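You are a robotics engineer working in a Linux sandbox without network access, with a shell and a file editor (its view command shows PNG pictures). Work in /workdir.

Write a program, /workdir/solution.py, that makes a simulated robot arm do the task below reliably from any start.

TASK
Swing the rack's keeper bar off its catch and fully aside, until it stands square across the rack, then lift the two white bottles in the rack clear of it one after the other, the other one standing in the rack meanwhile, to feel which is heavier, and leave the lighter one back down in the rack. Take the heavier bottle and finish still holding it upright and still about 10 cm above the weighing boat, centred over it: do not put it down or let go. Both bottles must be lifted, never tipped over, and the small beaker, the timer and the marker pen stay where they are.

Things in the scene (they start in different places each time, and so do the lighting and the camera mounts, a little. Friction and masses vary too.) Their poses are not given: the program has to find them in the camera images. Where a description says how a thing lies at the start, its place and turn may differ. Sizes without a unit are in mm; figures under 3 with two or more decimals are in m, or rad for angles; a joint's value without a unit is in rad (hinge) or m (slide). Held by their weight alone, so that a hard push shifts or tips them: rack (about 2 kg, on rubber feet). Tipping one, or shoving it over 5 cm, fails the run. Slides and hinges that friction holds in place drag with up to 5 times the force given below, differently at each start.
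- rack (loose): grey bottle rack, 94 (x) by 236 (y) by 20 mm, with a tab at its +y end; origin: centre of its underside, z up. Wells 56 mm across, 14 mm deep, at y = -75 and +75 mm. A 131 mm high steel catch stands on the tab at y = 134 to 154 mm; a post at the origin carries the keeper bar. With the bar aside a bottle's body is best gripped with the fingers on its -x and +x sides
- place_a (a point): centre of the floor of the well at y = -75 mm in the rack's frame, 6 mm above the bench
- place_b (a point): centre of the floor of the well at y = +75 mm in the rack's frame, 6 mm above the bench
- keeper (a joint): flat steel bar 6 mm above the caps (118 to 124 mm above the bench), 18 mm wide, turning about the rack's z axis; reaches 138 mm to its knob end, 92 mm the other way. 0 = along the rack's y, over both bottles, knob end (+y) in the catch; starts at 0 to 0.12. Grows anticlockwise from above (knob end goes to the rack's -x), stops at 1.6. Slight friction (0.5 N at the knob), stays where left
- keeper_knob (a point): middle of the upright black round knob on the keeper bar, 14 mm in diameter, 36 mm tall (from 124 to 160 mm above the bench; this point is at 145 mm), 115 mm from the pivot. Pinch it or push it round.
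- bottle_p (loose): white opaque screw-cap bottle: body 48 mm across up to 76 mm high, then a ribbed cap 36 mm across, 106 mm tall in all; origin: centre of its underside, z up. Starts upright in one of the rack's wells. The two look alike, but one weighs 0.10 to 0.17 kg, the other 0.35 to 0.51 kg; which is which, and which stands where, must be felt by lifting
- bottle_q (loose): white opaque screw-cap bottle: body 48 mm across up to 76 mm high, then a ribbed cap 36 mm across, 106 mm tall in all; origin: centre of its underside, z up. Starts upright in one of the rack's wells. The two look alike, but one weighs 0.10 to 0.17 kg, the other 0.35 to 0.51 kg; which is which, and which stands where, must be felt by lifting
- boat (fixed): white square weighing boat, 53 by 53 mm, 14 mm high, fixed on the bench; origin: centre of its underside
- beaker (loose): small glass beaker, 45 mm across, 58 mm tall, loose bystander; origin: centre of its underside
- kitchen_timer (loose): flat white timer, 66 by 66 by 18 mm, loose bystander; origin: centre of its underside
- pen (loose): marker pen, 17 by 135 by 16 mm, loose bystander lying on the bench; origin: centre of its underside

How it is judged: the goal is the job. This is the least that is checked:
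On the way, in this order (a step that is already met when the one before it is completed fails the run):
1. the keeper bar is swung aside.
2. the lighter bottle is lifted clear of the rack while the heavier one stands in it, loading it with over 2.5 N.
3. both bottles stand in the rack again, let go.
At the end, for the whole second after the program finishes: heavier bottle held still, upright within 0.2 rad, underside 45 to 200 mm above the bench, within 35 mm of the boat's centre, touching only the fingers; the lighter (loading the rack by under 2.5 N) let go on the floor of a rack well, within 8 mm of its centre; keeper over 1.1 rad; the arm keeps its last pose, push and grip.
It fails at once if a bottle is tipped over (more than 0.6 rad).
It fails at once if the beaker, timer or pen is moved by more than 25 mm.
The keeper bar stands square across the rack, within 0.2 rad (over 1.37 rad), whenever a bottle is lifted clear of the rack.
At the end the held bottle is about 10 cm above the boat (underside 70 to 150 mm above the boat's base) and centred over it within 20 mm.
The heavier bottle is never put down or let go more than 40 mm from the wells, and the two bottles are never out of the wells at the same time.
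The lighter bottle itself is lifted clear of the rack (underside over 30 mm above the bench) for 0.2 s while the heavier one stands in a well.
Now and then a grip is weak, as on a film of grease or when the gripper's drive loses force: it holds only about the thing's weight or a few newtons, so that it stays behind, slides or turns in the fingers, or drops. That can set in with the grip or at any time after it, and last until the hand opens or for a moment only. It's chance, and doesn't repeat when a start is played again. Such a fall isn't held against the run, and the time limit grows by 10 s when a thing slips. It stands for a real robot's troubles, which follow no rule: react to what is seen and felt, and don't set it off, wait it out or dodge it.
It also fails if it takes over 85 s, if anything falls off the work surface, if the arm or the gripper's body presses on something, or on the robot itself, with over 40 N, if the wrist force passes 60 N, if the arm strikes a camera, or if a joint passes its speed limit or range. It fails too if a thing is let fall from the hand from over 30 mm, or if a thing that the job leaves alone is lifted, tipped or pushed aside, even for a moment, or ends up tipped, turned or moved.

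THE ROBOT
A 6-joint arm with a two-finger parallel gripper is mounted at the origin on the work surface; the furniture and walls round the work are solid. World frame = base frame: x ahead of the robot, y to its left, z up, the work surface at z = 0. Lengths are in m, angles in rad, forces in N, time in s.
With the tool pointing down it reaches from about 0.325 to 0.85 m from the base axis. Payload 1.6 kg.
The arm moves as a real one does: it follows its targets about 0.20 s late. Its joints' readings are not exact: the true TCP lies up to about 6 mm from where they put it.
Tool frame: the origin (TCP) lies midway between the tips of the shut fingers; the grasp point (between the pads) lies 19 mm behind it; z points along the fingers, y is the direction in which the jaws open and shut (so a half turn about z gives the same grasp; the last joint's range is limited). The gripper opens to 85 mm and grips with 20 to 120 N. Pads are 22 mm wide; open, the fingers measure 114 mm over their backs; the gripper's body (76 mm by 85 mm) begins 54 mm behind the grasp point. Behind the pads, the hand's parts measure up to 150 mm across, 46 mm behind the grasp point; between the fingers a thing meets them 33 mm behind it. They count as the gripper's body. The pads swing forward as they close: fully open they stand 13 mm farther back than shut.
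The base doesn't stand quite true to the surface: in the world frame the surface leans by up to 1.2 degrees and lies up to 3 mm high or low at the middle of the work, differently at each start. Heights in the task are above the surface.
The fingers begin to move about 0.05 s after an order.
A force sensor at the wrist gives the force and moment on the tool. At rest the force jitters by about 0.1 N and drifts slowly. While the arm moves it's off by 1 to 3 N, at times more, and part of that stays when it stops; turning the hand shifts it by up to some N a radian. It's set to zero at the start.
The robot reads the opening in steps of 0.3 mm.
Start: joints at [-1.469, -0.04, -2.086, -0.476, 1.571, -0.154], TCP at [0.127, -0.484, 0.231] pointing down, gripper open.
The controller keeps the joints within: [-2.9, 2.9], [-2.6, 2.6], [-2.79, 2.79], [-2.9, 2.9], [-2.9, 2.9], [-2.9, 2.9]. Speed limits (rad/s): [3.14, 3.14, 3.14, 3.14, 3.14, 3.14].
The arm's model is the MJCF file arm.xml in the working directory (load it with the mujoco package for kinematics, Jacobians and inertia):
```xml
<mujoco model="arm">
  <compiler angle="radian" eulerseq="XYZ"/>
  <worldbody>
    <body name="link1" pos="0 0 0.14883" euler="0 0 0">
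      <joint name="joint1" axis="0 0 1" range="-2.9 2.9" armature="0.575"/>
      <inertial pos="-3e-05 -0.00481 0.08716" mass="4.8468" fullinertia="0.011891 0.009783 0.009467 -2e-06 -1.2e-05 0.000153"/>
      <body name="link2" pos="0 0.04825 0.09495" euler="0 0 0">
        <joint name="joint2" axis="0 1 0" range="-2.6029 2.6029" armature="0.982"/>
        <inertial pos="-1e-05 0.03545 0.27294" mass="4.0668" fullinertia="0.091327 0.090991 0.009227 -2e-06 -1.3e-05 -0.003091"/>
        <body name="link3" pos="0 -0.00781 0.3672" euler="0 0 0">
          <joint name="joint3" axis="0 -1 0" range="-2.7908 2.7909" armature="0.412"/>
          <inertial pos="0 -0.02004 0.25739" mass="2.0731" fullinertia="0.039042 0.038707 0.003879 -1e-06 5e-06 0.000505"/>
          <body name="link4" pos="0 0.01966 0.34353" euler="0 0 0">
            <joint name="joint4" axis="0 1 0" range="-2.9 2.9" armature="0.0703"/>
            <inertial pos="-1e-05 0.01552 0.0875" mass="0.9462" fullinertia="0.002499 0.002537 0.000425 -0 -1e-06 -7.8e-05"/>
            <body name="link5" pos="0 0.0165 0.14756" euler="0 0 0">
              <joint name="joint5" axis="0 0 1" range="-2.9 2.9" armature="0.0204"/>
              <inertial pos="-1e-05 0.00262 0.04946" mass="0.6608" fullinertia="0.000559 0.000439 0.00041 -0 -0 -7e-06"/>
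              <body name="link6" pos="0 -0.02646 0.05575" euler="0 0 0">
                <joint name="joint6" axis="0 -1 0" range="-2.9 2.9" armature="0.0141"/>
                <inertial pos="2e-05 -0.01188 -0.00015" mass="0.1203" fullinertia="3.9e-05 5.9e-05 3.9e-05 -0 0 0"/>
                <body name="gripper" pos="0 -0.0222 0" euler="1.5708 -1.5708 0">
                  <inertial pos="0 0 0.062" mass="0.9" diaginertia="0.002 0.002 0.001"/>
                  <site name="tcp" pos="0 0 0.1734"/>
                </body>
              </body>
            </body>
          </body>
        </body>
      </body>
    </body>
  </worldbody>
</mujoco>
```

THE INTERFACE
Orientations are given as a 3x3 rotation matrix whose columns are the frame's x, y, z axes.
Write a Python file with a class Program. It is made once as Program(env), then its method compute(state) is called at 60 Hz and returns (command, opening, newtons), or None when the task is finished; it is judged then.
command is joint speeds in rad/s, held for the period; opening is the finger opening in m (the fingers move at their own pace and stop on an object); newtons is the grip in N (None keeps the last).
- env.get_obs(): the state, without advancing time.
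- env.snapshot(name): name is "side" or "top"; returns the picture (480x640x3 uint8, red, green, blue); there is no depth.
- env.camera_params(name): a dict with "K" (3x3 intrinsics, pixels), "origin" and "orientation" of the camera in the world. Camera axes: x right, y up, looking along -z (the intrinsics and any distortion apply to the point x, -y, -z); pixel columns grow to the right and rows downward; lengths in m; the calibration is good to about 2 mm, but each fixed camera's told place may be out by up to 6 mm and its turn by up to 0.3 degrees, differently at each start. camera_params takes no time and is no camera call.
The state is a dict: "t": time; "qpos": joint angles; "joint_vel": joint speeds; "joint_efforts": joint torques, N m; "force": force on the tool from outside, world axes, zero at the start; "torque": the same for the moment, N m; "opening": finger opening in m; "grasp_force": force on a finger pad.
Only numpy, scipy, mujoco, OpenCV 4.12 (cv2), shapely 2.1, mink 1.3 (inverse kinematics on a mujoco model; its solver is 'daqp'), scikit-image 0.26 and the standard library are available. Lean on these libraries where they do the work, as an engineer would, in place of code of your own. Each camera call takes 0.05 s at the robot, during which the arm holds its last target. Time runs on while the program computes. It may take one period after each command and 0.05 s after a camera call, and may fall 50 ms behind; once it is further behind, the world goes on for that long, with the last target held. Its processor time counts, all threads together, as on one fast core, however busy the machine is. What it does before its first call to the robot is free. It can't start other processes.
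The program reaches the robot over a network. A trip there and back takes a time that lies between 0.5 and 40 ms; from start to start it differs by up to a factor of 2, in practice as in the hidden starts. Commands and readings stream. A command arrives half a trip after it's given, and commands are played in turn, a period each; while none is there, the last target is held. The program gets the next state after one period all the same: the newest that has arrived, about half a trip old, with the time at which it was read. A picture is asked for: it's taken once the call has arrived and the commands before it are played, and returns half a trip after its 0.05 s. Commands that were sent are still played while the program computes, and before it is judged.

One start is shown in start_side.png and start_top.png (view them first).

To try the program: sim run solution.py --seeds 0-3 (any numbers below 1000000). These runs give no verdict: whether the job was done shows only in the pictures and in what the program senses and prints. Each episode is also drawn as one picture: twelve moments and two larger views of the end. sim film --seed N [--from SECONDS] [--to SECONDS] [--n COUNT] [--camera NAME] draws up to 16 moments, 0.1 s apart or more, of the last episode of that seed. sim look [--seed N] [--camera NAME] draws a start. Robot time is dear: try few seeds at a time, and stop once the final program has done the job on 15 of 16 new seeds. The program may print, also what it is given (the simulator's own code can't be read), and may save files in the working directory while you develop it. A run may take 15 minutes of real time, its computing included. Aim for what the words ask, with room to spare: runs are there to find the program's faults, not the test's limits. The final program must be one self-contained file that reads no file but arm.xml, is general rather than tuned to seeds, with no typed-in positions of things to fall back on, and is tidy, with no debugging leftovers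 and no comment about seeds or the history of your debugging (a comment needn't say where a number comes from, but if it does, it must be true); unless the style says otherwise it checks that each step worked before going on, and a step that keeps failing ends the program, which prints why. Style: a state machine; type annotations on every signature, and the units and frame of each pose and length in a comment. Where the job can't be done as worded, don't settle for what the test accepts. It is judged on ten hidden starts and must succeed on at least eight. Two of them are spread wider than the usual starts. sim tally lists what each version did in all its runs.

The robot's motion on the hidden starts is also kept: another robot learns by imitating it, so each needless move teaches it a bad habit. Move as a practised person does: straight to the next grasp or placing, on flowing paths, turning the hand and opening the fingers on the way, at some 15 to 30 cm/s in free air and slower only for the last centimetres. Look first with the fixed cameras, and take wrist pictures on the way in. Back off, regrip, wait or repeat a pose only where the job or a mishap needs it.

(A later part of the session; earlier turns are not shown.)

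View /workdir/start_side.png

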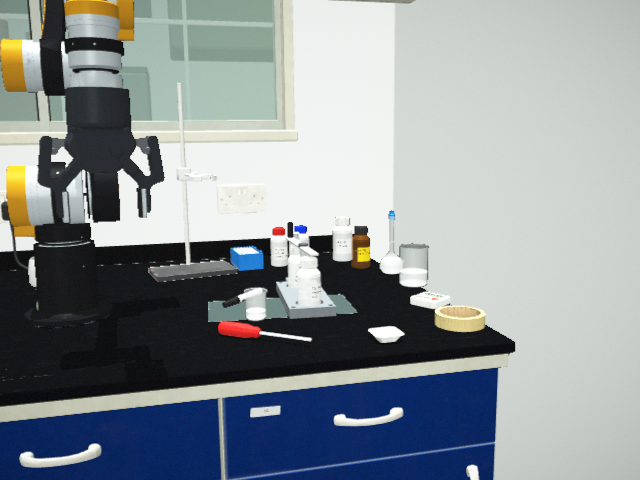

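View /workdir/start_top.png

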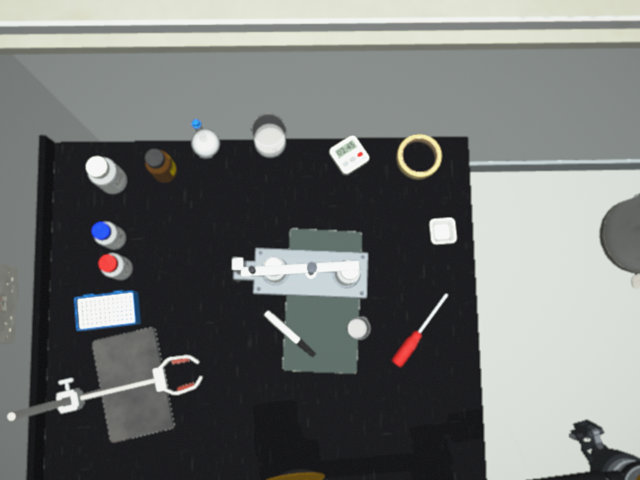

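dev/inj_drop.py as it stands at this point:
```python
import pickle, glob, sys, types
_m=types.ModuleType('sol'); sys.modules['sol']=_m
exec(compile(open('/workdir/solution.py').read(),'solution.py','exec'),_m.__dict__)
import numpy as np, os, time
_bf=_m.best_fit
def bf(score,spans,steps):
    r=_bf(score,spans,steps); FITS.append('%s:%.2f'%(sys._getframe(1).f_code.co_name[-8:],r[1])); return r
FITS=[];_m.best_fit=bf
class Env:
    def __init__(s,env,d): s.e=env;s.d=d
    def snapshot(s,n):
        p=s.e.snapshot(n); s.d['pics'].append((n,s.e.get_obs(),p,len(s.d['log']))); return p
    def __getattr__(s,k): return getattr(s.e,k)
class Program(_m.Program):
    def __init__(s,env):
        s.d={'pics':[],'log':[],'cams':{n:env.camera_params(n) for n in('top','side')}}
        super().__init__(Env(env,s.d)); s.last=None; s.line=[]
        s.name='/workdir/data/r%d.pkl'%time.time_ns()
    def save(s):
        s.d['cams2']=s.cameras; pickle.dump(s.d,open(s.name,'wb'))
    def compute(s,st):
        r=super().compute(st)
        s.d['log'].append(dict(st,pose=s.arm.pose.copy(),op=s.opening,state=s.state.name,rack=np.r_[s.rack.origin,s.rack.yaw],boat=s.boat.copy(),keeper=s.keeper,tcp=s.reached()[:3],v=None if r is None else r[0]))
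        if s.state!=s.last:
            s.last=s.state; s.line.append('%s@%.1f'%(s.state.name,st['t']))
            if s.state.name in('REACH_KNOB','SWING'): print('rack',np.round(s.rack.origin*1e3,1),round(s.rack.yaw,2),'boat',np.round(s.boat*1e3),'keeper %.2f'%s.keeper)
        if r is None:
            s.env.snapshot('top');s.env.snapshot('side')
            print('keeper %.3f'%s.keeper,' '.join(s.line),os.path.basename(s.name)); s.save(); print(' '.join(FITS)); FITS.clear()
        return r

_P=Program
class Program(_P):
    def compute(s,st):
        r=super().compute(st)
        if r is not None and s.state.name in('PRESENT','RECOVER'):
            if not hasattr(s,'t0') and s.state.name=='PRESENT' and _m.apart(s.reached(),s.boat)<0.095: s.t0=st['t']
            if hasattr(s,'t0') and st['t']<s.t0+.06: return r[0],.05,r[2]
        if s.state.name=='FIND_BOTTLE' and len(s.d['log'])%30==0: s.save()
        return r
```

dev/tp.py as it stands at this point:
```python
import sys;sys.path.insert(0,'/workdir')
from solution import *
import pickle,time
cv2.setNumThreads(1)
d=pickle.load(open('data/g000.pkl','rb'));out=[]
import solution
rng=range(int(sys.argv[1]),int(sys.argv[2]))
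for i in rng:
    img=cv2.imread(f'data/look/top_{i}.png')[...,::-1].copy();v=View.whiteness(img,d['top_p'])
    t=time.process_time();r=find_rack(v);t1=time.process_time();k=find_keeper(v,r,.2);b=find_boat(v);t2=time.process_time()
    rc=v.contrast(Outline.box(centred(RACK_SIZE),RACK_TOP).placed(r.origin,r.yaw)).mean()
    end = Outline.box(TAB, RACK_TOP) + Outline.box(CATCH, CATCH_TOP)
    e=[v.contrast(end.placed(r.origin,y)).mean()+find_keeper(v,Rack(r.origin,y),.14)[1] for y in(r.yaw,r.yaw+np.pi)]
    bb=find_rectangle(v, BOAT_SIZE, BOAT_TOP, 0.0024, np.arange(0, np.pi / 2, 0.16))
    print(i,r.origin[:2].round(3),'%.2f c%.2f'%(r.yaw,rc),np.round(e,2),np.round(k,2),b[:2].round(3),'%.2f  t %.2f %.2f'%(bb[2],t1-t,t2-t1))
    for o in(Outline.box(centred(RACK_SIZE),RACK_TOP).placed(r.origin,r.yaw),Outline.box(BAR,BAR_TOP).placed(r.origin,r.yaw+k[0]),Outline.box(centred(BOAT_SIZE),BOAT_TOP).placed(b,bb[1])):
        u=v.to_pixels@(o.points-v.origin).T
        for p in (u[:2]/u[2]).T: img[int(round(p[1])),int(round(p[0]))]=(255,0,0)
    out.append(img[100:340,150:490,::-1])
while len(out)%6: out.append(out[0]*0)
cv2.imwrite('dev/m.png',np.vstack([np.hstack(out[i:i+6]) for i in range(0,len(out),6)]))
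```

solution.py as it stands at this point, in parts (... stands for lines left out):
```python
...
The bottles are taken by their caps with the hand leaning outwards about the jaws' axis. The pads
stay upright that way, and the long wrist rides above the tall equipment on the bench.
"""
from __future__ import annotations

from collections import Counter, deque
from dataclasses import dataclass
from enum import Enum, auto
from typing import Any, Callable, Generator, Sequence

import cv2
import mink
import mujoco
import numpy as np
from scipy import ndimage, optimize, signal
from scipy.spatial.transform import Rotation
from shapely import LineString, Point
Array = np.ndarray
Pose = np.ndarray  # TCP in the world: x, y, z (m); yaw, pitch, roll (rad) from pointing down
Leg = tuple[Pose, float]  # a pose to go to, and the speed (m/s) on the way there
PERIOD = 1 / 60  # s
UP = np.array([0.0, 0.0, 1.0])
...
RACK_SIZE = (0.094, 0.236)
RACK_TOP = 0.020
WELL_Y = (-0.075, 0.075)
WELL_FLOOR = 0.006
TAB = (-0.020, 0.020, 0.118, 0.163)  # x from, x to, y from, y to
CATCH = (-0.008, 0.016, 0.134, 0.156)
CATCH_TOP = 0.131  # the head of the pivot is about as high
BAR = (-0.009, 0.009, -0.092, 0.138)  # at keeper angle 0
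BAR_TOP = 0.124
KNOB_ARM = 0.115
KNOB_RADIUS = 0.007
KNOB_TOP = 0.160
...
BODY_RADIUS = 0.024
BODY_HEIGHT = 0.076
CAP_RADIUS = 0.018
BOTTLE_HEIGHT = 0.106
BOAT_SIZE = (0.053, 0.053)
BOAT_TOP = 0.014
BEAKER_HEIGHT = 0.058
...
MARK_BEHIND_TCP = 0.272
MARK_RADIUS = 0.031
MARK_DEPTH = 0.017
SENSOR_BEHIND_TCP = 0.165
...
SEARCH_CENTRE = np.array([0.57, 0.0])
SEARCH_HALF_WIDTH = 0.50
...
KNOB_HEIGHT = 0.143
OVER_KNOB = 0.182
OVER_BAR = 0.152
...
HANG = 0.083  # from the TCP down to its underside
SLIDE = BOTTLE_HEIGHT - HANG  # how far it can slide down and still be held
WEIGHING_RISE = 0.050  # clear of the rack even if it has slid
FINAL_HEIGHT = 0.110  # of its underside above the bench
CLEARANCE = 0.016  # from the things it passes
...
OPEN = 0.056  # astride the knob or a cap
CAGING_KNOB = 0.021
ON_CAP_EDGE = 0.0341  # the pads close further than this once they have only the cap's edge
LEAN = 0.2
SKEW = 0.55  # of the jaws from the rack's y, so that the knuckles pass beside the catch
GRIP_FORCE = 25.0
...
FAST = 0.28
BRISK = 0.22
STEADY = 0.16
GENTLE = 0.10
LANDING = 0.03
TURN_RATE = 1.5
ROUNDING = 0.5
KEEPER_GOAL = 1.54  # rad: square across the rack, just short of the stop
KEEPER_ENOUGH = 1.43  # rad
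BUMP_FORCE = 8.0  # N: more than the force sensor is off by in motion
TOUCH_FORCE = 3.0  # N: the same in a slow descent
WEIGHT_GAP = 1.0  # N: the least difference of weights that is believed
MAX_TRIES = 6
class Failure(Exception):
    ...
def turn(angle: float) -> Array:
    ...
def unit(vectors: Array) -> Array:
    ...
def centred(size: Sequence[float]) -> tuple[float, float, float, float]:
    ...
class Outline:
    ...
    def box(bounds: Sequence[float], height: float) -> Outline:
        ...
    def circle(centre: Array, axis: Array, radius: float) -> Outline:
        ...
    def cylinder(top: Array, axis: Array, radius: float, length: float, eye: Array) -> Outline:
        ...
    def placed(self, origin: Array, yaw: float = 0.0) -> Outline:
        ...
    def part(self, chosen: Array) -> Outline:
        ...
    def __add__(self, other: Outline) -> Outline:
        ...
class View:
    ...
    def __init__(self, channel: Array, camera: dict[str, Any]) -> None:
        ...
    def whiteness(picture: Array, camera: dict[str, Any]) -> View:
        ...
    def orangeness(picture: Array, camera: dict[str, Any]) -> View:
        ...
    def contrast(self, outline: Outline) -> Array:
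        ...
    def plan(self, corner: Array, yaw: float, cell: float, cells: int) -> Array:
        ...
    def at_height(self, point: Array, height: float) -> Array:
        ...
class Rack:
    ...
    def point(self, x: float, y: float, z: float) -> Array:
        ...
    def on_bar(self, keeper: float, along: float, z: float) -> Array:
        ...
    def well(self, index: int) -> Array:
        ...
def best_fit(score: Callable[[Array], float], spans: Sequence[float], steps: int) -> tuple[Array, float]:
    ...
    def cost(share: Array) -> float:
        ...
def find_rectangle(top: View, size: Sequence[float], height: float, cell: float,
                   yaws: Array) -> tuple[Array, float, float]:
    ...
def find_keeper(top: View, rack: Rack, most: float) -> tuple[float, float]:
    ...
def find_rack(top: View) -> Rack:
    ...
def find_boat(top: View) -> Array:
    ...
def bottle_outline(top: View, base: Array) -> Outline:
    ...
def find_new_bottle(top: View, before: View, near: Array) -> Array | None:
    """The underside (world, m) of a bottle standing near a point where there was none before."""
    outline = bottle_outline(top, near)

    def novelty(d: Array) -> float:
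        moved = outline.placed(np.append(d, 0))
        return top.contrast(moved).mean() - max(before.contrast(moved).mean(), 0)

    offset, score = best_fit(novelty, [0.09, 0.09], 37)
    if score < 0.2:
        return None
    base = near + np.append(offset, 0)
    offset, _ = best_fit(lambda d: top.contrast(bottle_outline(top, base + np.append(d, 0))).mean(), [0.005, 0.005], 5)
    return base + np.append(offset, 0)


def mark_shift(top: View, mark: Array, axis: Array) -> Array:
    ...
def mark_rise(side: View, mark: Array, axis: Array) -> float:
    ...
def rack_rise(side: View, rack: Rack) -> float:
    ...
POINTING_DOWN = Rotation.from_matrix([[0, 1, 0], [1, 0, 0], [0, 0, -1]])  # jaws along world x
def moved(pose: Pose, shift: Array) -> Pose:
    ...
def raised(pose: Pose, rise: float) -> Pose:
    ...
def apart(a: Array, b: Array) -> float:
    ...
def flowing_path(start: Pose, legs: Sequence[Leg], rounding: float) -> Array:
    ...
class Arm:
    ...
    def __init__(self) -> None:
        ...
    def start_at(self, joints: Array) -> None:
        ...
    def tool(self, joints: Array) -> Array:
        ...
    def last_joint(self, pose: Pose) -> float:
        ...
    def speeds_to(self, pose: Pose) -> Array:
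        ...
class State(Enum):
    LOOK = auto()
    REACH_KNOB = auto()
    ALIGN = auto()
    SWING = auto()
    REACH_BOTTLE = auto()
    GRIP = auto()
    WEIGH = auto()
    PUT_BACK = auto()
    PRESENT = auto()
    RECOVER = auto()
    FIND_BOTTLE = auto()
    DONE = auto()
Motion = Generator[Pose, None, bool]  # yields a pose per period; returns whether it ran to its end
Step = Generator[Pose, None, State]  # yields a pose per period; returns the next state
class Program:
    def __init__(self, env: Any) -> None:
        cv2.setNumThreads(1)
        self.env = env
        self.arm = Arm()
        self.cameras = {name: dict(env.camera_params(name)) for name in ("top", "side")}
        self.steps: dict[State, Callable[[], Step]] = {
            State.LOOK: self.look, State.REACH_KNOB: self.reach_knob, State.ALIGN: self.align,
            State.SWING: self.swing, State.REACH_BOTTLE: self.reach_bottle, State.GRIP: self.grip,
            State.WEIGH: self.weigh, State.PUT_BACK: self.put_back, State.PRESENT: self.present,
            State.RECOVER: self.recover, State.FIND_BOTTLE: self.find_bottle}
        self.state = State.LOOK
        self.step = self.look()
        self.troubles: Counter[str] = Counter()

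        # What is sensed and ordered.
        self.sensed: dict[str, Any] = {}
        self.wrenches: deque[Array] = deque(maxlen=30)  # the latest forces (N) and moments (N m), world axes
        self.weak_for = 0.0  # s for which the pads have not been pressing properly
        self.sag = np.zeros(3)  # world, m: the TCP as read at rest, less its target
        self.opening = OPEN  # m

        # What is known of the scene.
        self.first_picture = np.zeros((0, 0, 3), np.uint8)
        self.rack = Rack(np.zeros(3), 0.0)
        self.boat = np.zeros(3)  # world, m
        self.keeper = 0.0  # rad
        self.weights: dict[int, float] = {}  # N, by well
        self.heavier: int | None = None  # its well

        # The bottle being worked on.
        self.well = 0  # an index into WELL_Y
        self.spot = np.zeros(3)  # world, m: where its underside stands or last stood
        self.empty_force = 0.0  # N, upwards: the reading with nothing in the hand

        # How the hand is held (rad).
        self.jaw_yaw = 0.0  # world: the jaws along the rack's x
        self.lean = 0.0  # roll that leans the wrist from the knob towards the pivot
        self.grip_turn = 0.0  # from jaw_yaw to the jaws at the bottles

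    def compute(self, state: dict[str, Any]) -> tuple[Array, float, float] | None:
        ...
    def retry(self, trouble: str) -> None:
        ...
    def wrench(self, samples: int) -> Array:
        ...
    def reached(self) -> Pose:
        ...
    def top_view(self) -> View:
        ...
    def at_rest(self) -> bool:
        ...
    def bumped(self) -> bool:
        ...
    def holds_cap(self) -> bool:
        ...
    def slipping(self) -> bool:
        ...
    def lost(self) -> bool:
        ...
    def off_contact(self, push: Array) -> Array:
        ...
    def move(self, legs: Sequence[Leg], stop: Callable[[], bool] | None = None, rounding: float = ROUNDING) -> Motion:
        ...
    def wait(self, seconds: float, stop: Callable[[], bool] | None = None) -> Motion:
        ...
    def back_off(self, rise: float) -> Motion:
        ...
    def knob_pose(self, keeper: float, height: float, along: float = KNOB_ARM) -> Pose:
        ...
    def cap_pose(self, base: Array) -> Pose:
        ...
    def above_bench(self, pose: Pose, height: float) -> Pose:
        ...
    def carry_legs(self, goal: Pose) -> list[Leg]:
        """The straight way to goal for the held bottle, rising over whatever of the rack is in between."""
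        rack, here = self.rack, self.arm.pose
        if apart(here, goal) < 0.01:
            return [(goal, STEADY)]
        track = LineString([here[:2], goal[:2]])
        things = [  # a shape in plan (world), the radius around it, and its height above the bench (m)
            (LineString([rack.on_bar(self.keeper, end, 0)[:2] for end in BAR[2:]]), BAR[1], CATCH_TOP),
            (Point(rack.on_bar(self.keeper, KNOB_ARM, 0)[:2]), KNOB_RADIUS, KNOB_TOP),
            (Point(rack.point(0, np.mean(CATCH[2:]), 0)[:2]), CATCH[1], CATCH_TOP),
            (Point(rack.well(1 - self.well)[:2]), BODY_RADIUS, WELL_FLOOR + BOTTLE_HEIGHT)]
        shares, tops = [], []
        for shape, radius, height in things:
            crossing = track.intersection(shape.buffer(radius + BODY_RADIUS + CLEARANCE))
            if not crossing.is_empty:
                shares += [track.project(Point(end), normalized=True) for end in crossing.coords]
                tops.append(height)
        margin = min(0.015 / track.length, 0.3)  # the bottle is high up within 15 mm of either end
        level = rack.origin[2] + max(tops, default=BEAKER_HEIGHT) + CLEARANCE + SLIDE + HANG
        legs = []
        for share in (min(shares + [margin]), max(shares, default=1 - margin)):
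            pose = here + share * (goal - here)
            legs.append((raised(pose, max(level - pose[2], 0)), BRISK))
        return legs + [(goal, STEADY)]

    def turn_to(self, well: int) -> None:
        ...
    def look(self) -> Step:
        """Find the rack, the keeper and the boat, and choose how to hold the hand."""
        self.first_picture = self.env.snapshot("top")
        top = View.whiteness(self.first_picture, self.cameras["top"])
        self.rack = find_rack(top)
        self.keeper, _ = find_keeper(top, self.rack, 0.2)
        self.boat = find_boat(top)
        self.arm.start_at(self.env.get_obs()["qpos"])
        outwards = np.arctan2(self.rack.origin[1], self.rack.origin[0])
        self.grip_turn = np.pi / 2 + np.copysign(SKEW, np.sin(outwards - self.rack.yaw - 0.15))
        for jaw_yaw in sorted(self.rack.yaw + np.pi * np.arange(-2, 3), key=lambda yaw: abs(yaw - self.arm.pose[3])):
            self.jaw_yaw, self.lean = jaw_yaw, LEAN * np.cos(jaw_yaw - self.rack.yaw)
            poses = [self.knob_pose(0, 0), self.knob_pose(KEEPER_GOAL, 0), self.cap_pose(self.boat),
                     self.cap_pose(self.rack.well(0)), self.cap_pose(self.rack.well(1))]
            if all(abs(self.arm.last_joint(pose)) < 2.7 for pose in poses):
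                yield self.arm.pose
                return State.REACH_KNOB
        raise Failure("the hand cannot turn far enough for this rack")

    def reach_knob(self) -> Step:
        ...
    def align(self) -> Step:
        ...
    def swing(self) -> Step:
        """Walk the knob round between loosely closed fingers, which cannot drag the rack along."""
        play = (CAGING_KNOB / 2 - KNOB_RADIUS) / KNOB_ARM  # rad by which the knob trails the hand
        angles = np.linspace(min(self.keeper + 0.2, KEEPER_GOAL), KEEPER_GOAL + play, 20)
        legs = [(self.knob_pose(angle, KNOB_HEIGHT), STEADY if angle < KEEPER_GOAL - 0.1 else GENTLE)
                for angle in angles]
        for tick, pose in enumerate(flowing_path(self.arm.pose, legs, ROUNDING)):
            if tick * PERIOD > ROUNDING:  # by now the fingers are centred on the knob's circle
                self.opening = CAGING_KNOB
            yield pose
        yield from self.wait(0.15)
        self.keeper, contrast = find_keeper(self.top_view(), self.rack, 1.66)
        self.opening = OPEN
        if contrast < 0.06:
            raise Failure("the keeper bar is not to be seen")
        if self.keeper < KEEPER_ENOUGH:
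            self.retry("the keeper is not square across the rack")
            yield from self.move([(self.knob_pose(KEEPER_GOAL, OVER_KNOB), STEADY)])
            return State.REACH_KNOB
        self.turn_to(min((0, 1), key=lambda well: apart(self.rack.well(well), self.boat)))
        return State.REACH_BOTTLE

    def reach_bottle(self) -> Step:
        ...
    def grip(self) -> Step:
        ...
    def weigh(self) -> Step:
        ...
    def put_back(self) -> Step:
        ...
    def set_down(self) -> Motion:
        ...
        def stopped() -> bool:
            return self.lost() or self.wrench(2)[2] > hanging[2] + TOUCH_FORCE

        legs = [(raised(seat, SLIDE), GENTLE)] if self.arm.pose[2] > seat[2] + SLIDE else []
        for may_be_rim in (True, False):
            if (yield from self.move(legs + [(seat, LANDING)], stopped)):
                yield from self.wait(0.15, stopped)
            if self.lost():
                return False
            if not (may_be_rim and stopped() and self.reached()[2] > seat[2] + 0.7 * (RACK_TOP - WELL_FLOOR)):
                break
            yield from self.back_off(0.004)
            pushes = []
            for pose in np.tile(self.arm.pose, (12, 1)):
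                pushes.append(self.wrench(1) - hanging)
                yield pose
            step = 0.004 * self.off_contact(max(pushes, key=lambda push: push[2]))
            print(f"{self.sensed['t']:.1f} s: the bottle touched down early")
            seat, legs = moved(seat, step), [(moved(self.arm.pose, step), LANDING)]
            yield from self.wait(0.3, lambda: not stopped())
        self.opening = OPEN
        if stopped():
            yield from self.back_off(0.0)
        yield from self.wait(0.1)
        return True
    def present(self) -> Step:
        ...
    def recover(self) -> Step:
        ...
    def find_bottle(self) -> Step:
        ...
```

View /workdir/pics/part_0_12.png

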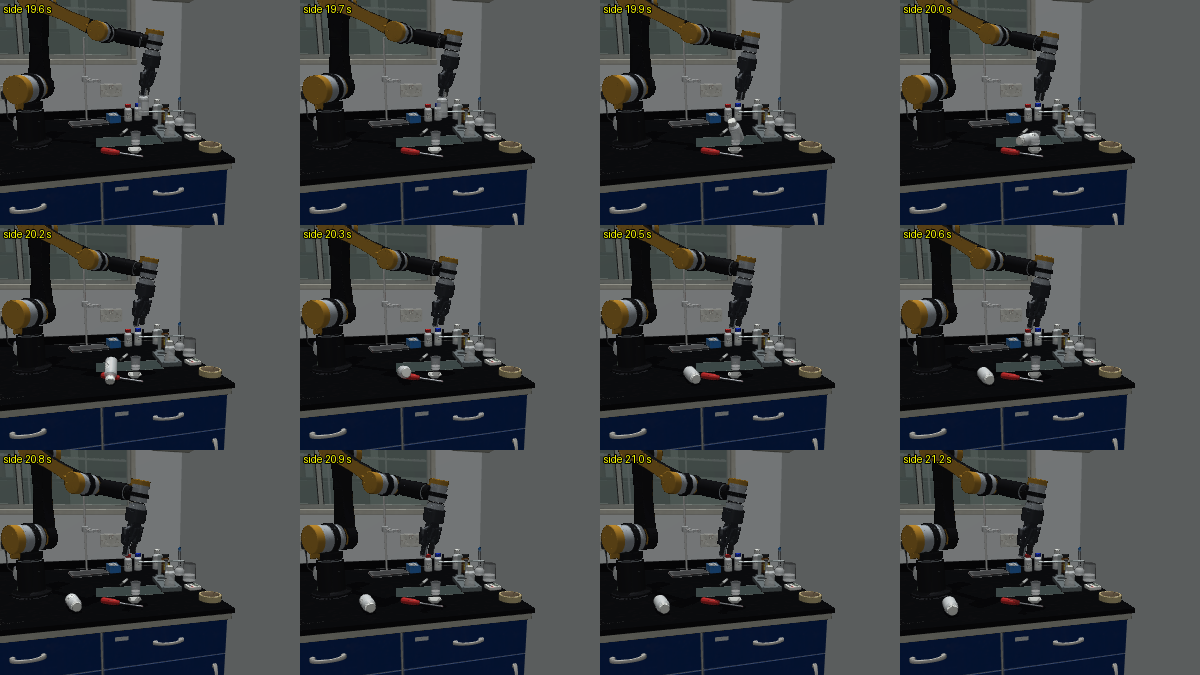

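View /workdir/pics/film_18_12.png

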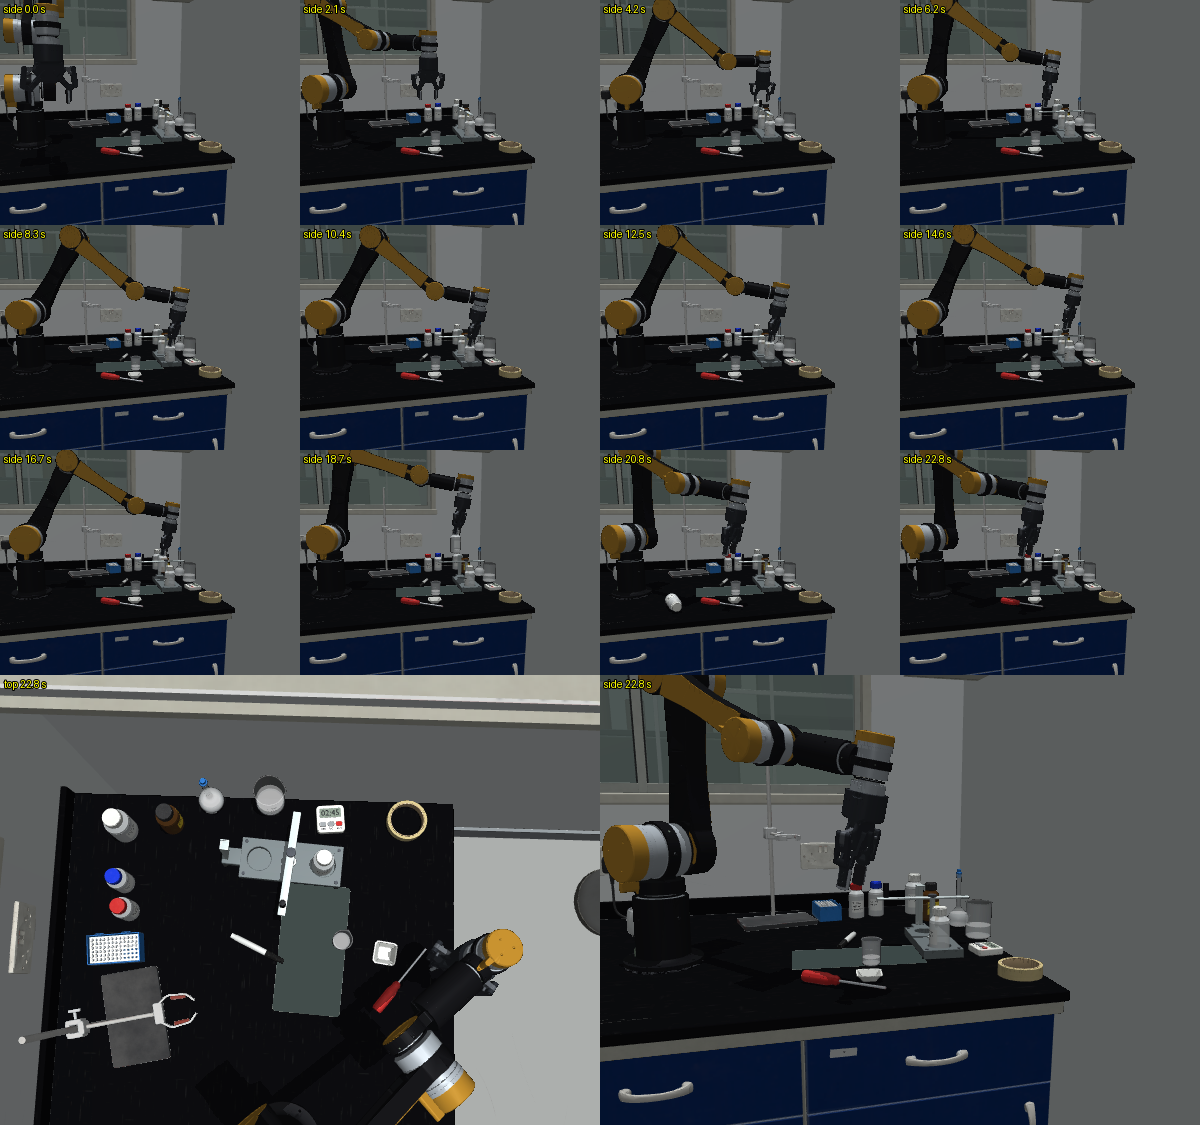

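```bash
cd /workdir; python - <<'E'
s=open('solution.py').read()
a=s.index("            yield from self.back_off(0.004)\n");b=s.index("        self.opening = OPEN\n        if stopped():")
s=s[:a]+'''            print(f"{self.sensed['t']:.1f} s: the bottle touched down early")
            yield from self.back_off(0.006)
            yield from self.wait(0.2)
            step = 0.004 * self.off_contact(max(self.wrenches, key=lambda wrench: wrench[2]) - hanging)
            yield from self.move([(moved(self.arm.pose, step), LANDING)], rounding=0.3)
            yield from self.wait(0.6, lambda: not stopped())
            seat, legs = moved(seat, step), []
'''+s[b:]
open('solution.py','w').write(s)
E
sed -i 's/<0.095: s.t0/<0.15: s.t0/' dev/inj_drop.py; sim run dev/inj_drop.py --seeds 11,16;  python dev/tp.py 1 61 | awk '{print $(NF-3)}' | sort | head -3
```

```text
seed 11: ran (51.91 s, 1.55 s of it while the program computed)
  peaks (forces smoothed over 0.04 s; joint_speed as a share of its limit): {'wrist_N': 5.66, 'joint_speed': 0.47}
  printed:
    rack [453.8  95.8   0. ] -0.46 boat [ 597. -337.    0.] keeper 0.02
    rack [458.   96.3  -7.7] -0.46 boat [ 602. -339.   -8.] keeper 0.02
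    The bottle from well a weighs 3.96 N
    The bottle from well b weighs 0.71 N
    21.4 s: the bottle slipped
    25.4 s: the fingers found no cap
    30.3 s: the fingers found no cap
    35.2 s: the fingers found no cap
    40.4 s: the fingers found no cap
    45.4 s: the fingers found no cap
    Stopped in GRIP: the fingers found no cap, 6 times
    keeper 1.508 LOOK@0.0 REACH_KNOB@0.2 ALIGN@4.1 SWING@4.2 REACH_BOTTLE@6.0 GRIP@7.8 WEIGH@8.2 PUT_BACK@9.6 REACH_BOTTLE@11.4 GRIP@13.3 WEIGH@13.7 PUT_BACK@15.2 REACH_BOTTLE@16.9 GRIP@18.9 PRESENT@19.2 RECOVER@21.4 FIND_BOTTLE@21.5 REACH_BOTTLE@22.9 GRIP@24.6 FIND_BOTTLE@25.7 REACH_BOTTLE@27.6 GRIP@29.6 FIND_BOTTLE@30.6 REACH_BOTTLE@32.5 GRIP@34.5 FIND_BOTTLE@35.5 REACH_BOTTLE@37.6 GRIP@39.6 FIND_BOTTLE@40.7 REACH_BOTTLE@42.6 GRIP@44.6 FIND_BOTTLE@45.7 REACH_BOTTLE@47.7 GRIP@49.7 DONE@50.4 r1799219818400399297.pkl
    ectangle:0.56 d_keeper:0.18 d_keeper:0.32 d_keeper:0.32 ectangle:0.76 rk_shift:0.78 ark_rise:0.76 ack_rise:0.40 d_keeper:0.39 w_bottle:0.32 w_bottle:0.32 w_bottle:0.31 w_bottle:0.32 w_bottle:0.31 w_bottle:0.32 w_bottle:0.31 w_bottle:0.32 w_bottle:0.31 w_bottle:0.32 w_bottle:0.31 w_bottle:0.32
seed 16: ran (21.17 s, 0.32 s of it while the program computed)
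  peaks (forces smoothed over 0.04 s; joint_speed as a share of its limit): {'wrist_N': 5.28, 'joint_speed': 0.5}
  printed:
    rack [475.4  89.7   0. ] 0.13 boat [ 601. -328.    0.] keeper 0.10
    rack [475.9  90.3  -4. ] 0.13 boat [ 602. -329.   -4.] keeper 0.10
    The bottle from well a weighs 1.26 N
    The bottle from well b weighs 3.77 N
    18.2 s: the bottle slipped
    Stopped in FIND_BOTTLE: the fallen bottle is not to be seen standing upright
    keeper 1.594 LOOK@0.0 REACH_KNOB@0.2 ALIGN@4.1 SWING@4.2 REACH_BOTTLE@6.0 GRIP@7.8 WEIGH@8.1 PUT_BACK@9.6 REACH_BOTTLE@11.3 GRIP@13.3 WEIGH@13.6 PRESENT@15.1 RECOVER@18.2 FIND_BOTTLE@18.2 DONE@19.6 r1799219821370661433.pkl
    ectangle:0.67 d_keeper:0.25 d_keeper:0.18 d_keeper:0.25 ectangle:0.74 rk_shift:0.78 ark_rise:0.81 ack_rise:0.49 d_keeper:0.22 w_bottle:0.02
seed 11 drawn, picture: /workdir/pics/film_20_11.png
seed 16 drawn, picture: /workdir/pics/film_20_16.png
2 run
0.68
0.72
0.72
```

```bash
cd /workdir; python -c "
import pickle,glob,cv2,numpy as np
o=[]
for f in sorted(glob.glob('data/r*.pkl'))[-2:]:
  d=pickle.load(open(f,'rb'))
  o.append(np.hstack([d['pics'][4][2][100:400,200:600],d['pics'][-1][2][130:430,150:550]]))
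cv2.imwrite('dev/m.png',cv2.resize(np.vstack(o),None,fx=2,fy=2)[...,::-1])"; sim film --seed 16 --from 17.9 --to 19.2 --n 12
```

View /workdir/dev/m.png

```text
picture: /workdir/pics/part_1_16.png
```

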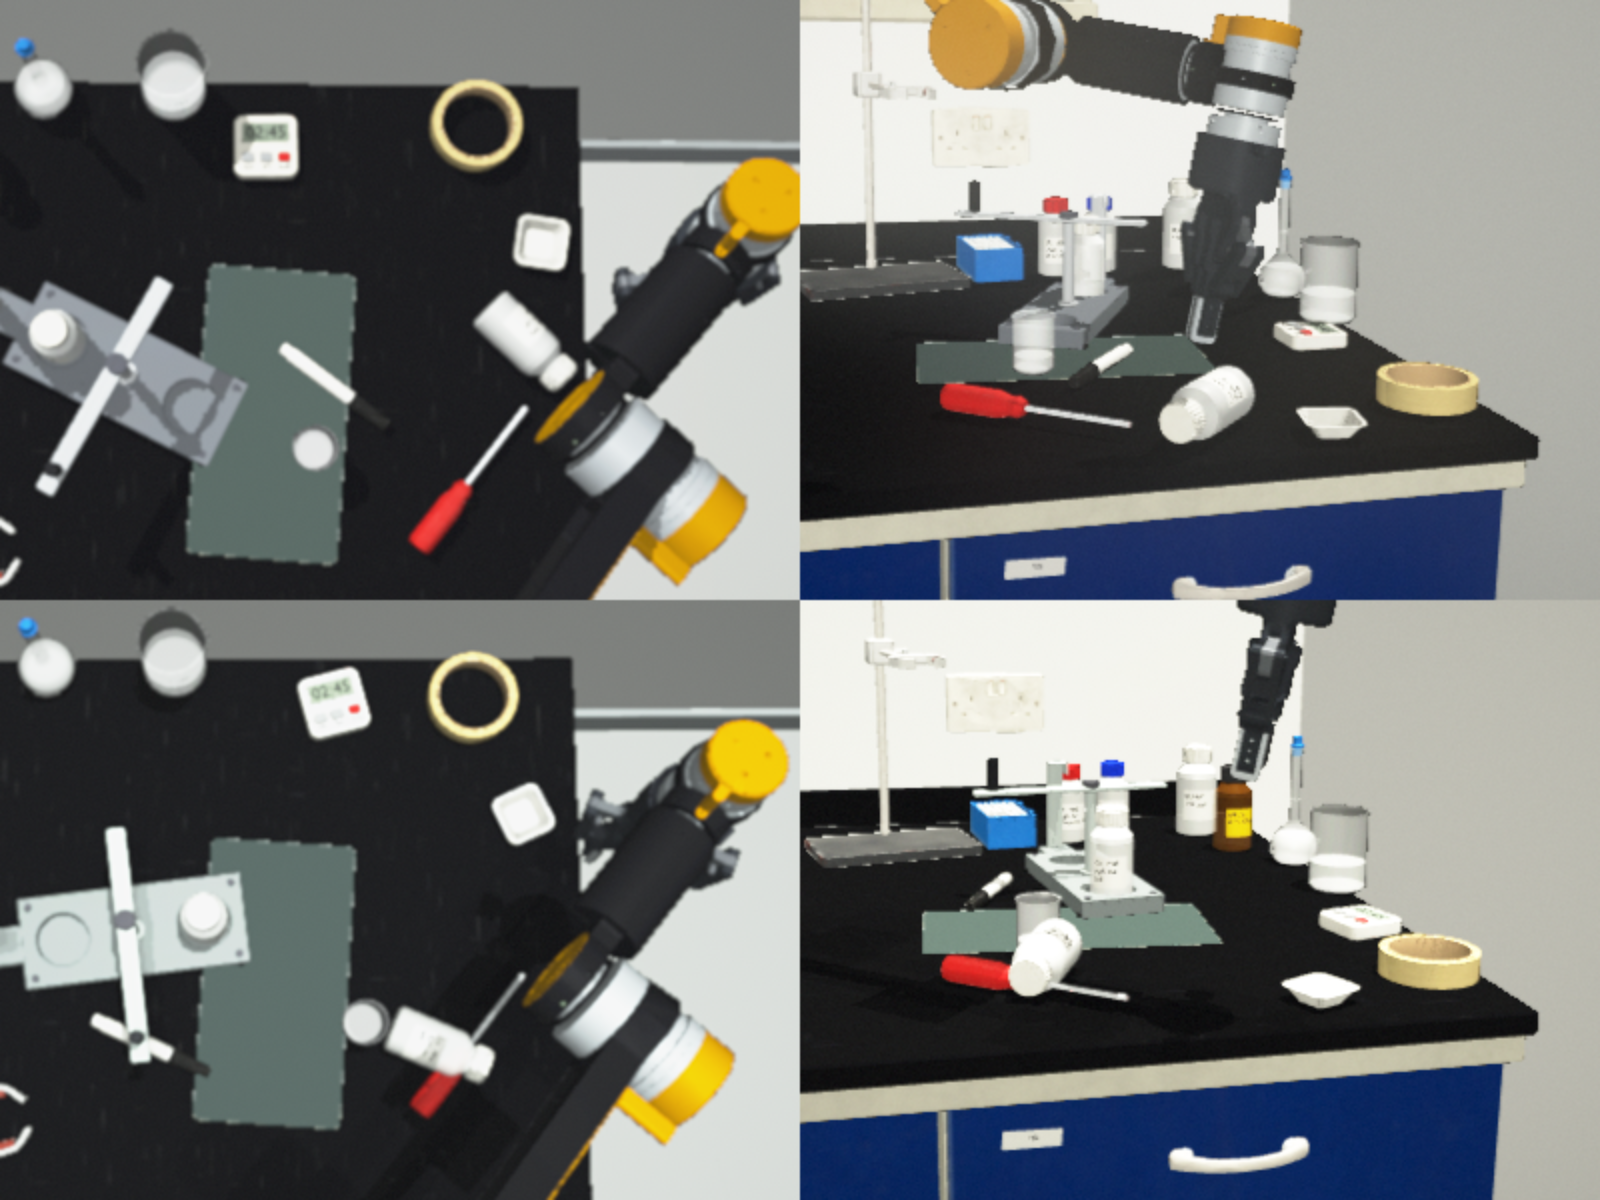

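```bash
cd /workdir; python - <<'E'
s=open('solution.py').read()
a=s.index("        outwards = np.arctan2");b=s.index("            poses = [self.knob_pose(0, 0)")
s=s[:a]+'''        outwards = self.rack.yaw - np.arctan2(self.rack.origin[1], self.rack.origin[0])
        skew = -np.copysign(SKEW, np.sin(outwards + ARM_OFFSET_ANGLE))  # the one that leans more away from the base
        yaws = sorted(self.rack.yaw + np.pi * np.arange(-2, 3), key=lambda yaw: abs(yaw - self.arm.pose[3]))
        for self.grip_turn, self.jaw_yaw in product([np.pi / 2 + skew, np.pi / 2 - skew], yaws):
            self.lean = LEAN * np.cos(self.jaw_yaw - self.rack.yaw)
'''+s[b:]
s=s.replace("outwards = self.rack.yaw - np","askance = self.rack.yaw - np").replace("np.sin(outwards + ARM_OFFSET_ANGLE)","np.sin(askance)")
s=s.replace("from enum import Enum, auto\n","from enum import Enum, auto\nfrom itertools import product\n")
s=s.replace('''            return [(goal, STEADY)]
        track =''','''            return [(goal, STEADY)]
        legs = []
        if here[2] < self.cap_pose(self.spot)[2] + WEIGHING_RISE / 2:
            here = raised(self.cap_pose(self.spot), WEIGHING_RISE)
            legs.append((here, GENTLE))
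        track =''').replace('''        legs = []
        for share in (min''','''        for share in (min''')
s=s.replace("The straight way to goal for the held bottle, rising over whatever of the rack is in between.","The held bottle's way to goal: up out of its well, then straight, over whatever is in between.")
s=s.replace("if score < 0.2:","if score < 0.38:")
open('solution.py','w').write(s)
b=open('dev/logged.py').read()
open('dev/inj_drop.py','w').write(b+'''
_P=Program
class Program(_P):
    def present(s):
        if hasattr(s,'once'): return (yield from super().present())
        s.once=1
        goal=s.cap_pose(s.boat+[-.07,.08,.03])
        yield from s.move(s.carry_legs(goal)); yield from s.wait(.4)
        s.opening=.05; yield from s.wait(.06); s.opening=0
        yield from s.wait(1,s.slipping)
        return _m.State.RECOVER
''')
E
cat > dev/kin.py <<'E'
import sys;sys.path.insert(0,'/workdir')
import solution as S,numpy as np,io,contextlib,pickle
d=pickle.load(open('data/g000.pkl','rb'));rng=np.random.default_rng(1)
class Env:
    def snapshot(s,n): return d[n]
    def camera_params(s,n): return d[n+'_p']
    def get_obs(s): return {'qpos':s.q}
clamp=np.array([[x,y,.268] for x,y in[(.29,.163),(.314,.168),(.325,.185),(.322,.22),(.262,.205),(.272,.175),(.29,.24),(.28,.3)]])
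def seg(a,b):
    t=np.clip((clamp-a)@(b-a)/((b-a)@(b-a)),0,1);return np.linalg.norm(a+t[:,None]*(b-a)-clamp,axis=1).min()
for n in range(70):
    o=np.array([rng.uniform(.44,.68),rng.uniform(-.1,.2),0]);a=rng.uniform(-1.1,1.1);boat=np.array([rng.uniform(.38,.72),rng.uniform(-.35,-.15),0]);hv=n%2
    S.find_rack=lambda t:S.Rack(o.copy(),a);S.find_boat=lambda t:boat.copy()
    S.find_keeper=lambda t,r,m:(.05 if m<1 else 1.54,.5);S.mark_shift=lambda *k:np.zeros(3);S.mark_rise=S.rack_rise=lambda *k:0.
    e=Env();e.q=np.array([-1.469,-.04,-2.086,-.476,1.571,-.154]);p=S.Program(e);t=0;op=.085;err=vm=qm=0;cl=np.ones(3)
    out=io.StringIO()
    with contextlib.redirect_stdout(out):
      while t<80:
        held=p.opening==0 and op<.036;w=(4 if p.well==hv else 1)*held*(p.arm.pose[2]>.091)
        r=p.compute(dict(t=t,qpos=e.q,joint_vel=np.zeros(6),force=np.array([0,0,-w*1.]),torque=np.zeros(3),opening=op,grasp_force=25.*held))
        if r is None:break
        e.q=e.q+r[0]/60;t+=1/60;op+=np.clip(max(r[1],.035 if r[1]==0 else 0)-op,-.0023,.0023)
        T=p.arm.tool(e.q);err=max(err,np.linalg.norm(T[:3,3]-p.arm.pose[:3]));vm=max(vm,abs(r[0]).max());qm=max(qm,abs(e.q[[2,5]]).max())
        D=p.arm.probe.data;P4,R4=D.body('link4').xpos,D.body('link4').xmat.reshape(3,3);x=T[:3,3];z=T[:3,2];y=T[:3,1]
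        cl=np.minimum(cl,[min(seg(P4+R4[:,1]*.03,P4-R4[:,1]*.07)-.047,seg(P4+R4[:,1]*.0165,x-z*.222)-.04),seg(x-z*.09,x-z*.25)-.043,seg(x-z*.075-y*.05,x-z*.075+y*.05)-.02])
    if 'Holding' not in out.getvalue() or err>.001 or cl.min()<.015 or vm>2.2 or qm>2.7: print(o[:2].round(2),round(a,2),boat[:2].round(2),'t%.1f err %.4f v %.2f q %.2f'%(t,err,vm,qm),cl.round(3),out.getvalue().splitlines()[-1])
E
python dev/kin.py; sim run dev/inj_drop.py --seeds 16
```

```text
[0.46 0.16] 0.79 [ 0.68 -0.26] t19.2 err 0.0000 v 1.60 q 2.50 [0.023 0.005 0.03 ] Holding the heavier bottle over the boat
[0.45 0.1 ] 0.92 [ 0.66 -0.17] t18.2 err 0.0000 v 1.61 q 2.49 [0.025 0.013 0.042] Holding the heavier bottle over the boat
[0.46 0.15] -0.74 [ 0.51 -0.29] t19.1 err 0.0001 v 1.56 q 2.51 [0.014 0.024 0.037] Holding the heavier bottle over the boat
[0.46 0.19] 0.09 [ 0.64 -0.24] t22.0 err 0.0000 v 1.56 q 2.50 [ 0.031 -0.     0.022] Holding the heavier bottle over the boat
[0.48 0.19] -0.76 [ 0.55 -0.32] t22.4 err 0.0001 v 1.54 q 2.59 [0.012 0.052 0.051] Holding the heavier bottle over the boat
[0.46 0.18] 0.27 [ 0.42 -0.33] t19.6 err 0.0000 v 1.58 q 2.50 [0.027 0.002 0.023] Holding the heavier bottle over the boat
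seed 16: ran (26.89 s, 0.23 s of it while the program computed)
  peaks (forces smoothed over 0.04 s; joint_speed as a share of its limit): {'wrist_N': 5.94, 'joint_speed': 0.5}
  printed:
    rack [475.4  89.7   0. ] 0.13 boat [ 601. -328.    0.] keeper 0.10
    rack [475.9  90.3  -4. ] 0.13 boat [ 602. -329.   -4.] keeper 0.10
    The bottle from well a weighs 1.31 N
    The bottle from well b weighs 3.87 N
    19.1 s: the bottle slipped
    Holding the heavier bottle over the boat
    keeper 1.589 LOOK@0.0 REACH_KNOB@0.2 ALIGN@4.0 SWING@4.1 REACH_BOTTLE@5.9 GRIP@7.7 WEIGH@8.0 PUT_BACK@9.5 REACH_BOTTLE@11.2 GRIP@13.2 WEIGH@13.5 PRESENT@15.0 RECOVER@19.1 FIND_BOTTLE@19.2 REACH_BOTTLE@20.9 GRIP@22.9 PRESENT@23.2 DONE@25.5 r1799220136565946471.pkl
    ectangle:0.67 d_keeper:0.25 d_keeper:0.18 d_keeper:0.25 ectangle:0.74 rk_shift:0.78 ark_rise:0.81 ack_rise:0.49 d_keeper:0.22 w_bottle:0.67 w_bottle:0.67
seed 16 drawn, picture: /workdir/pics/film_21_16.png
1 run
```

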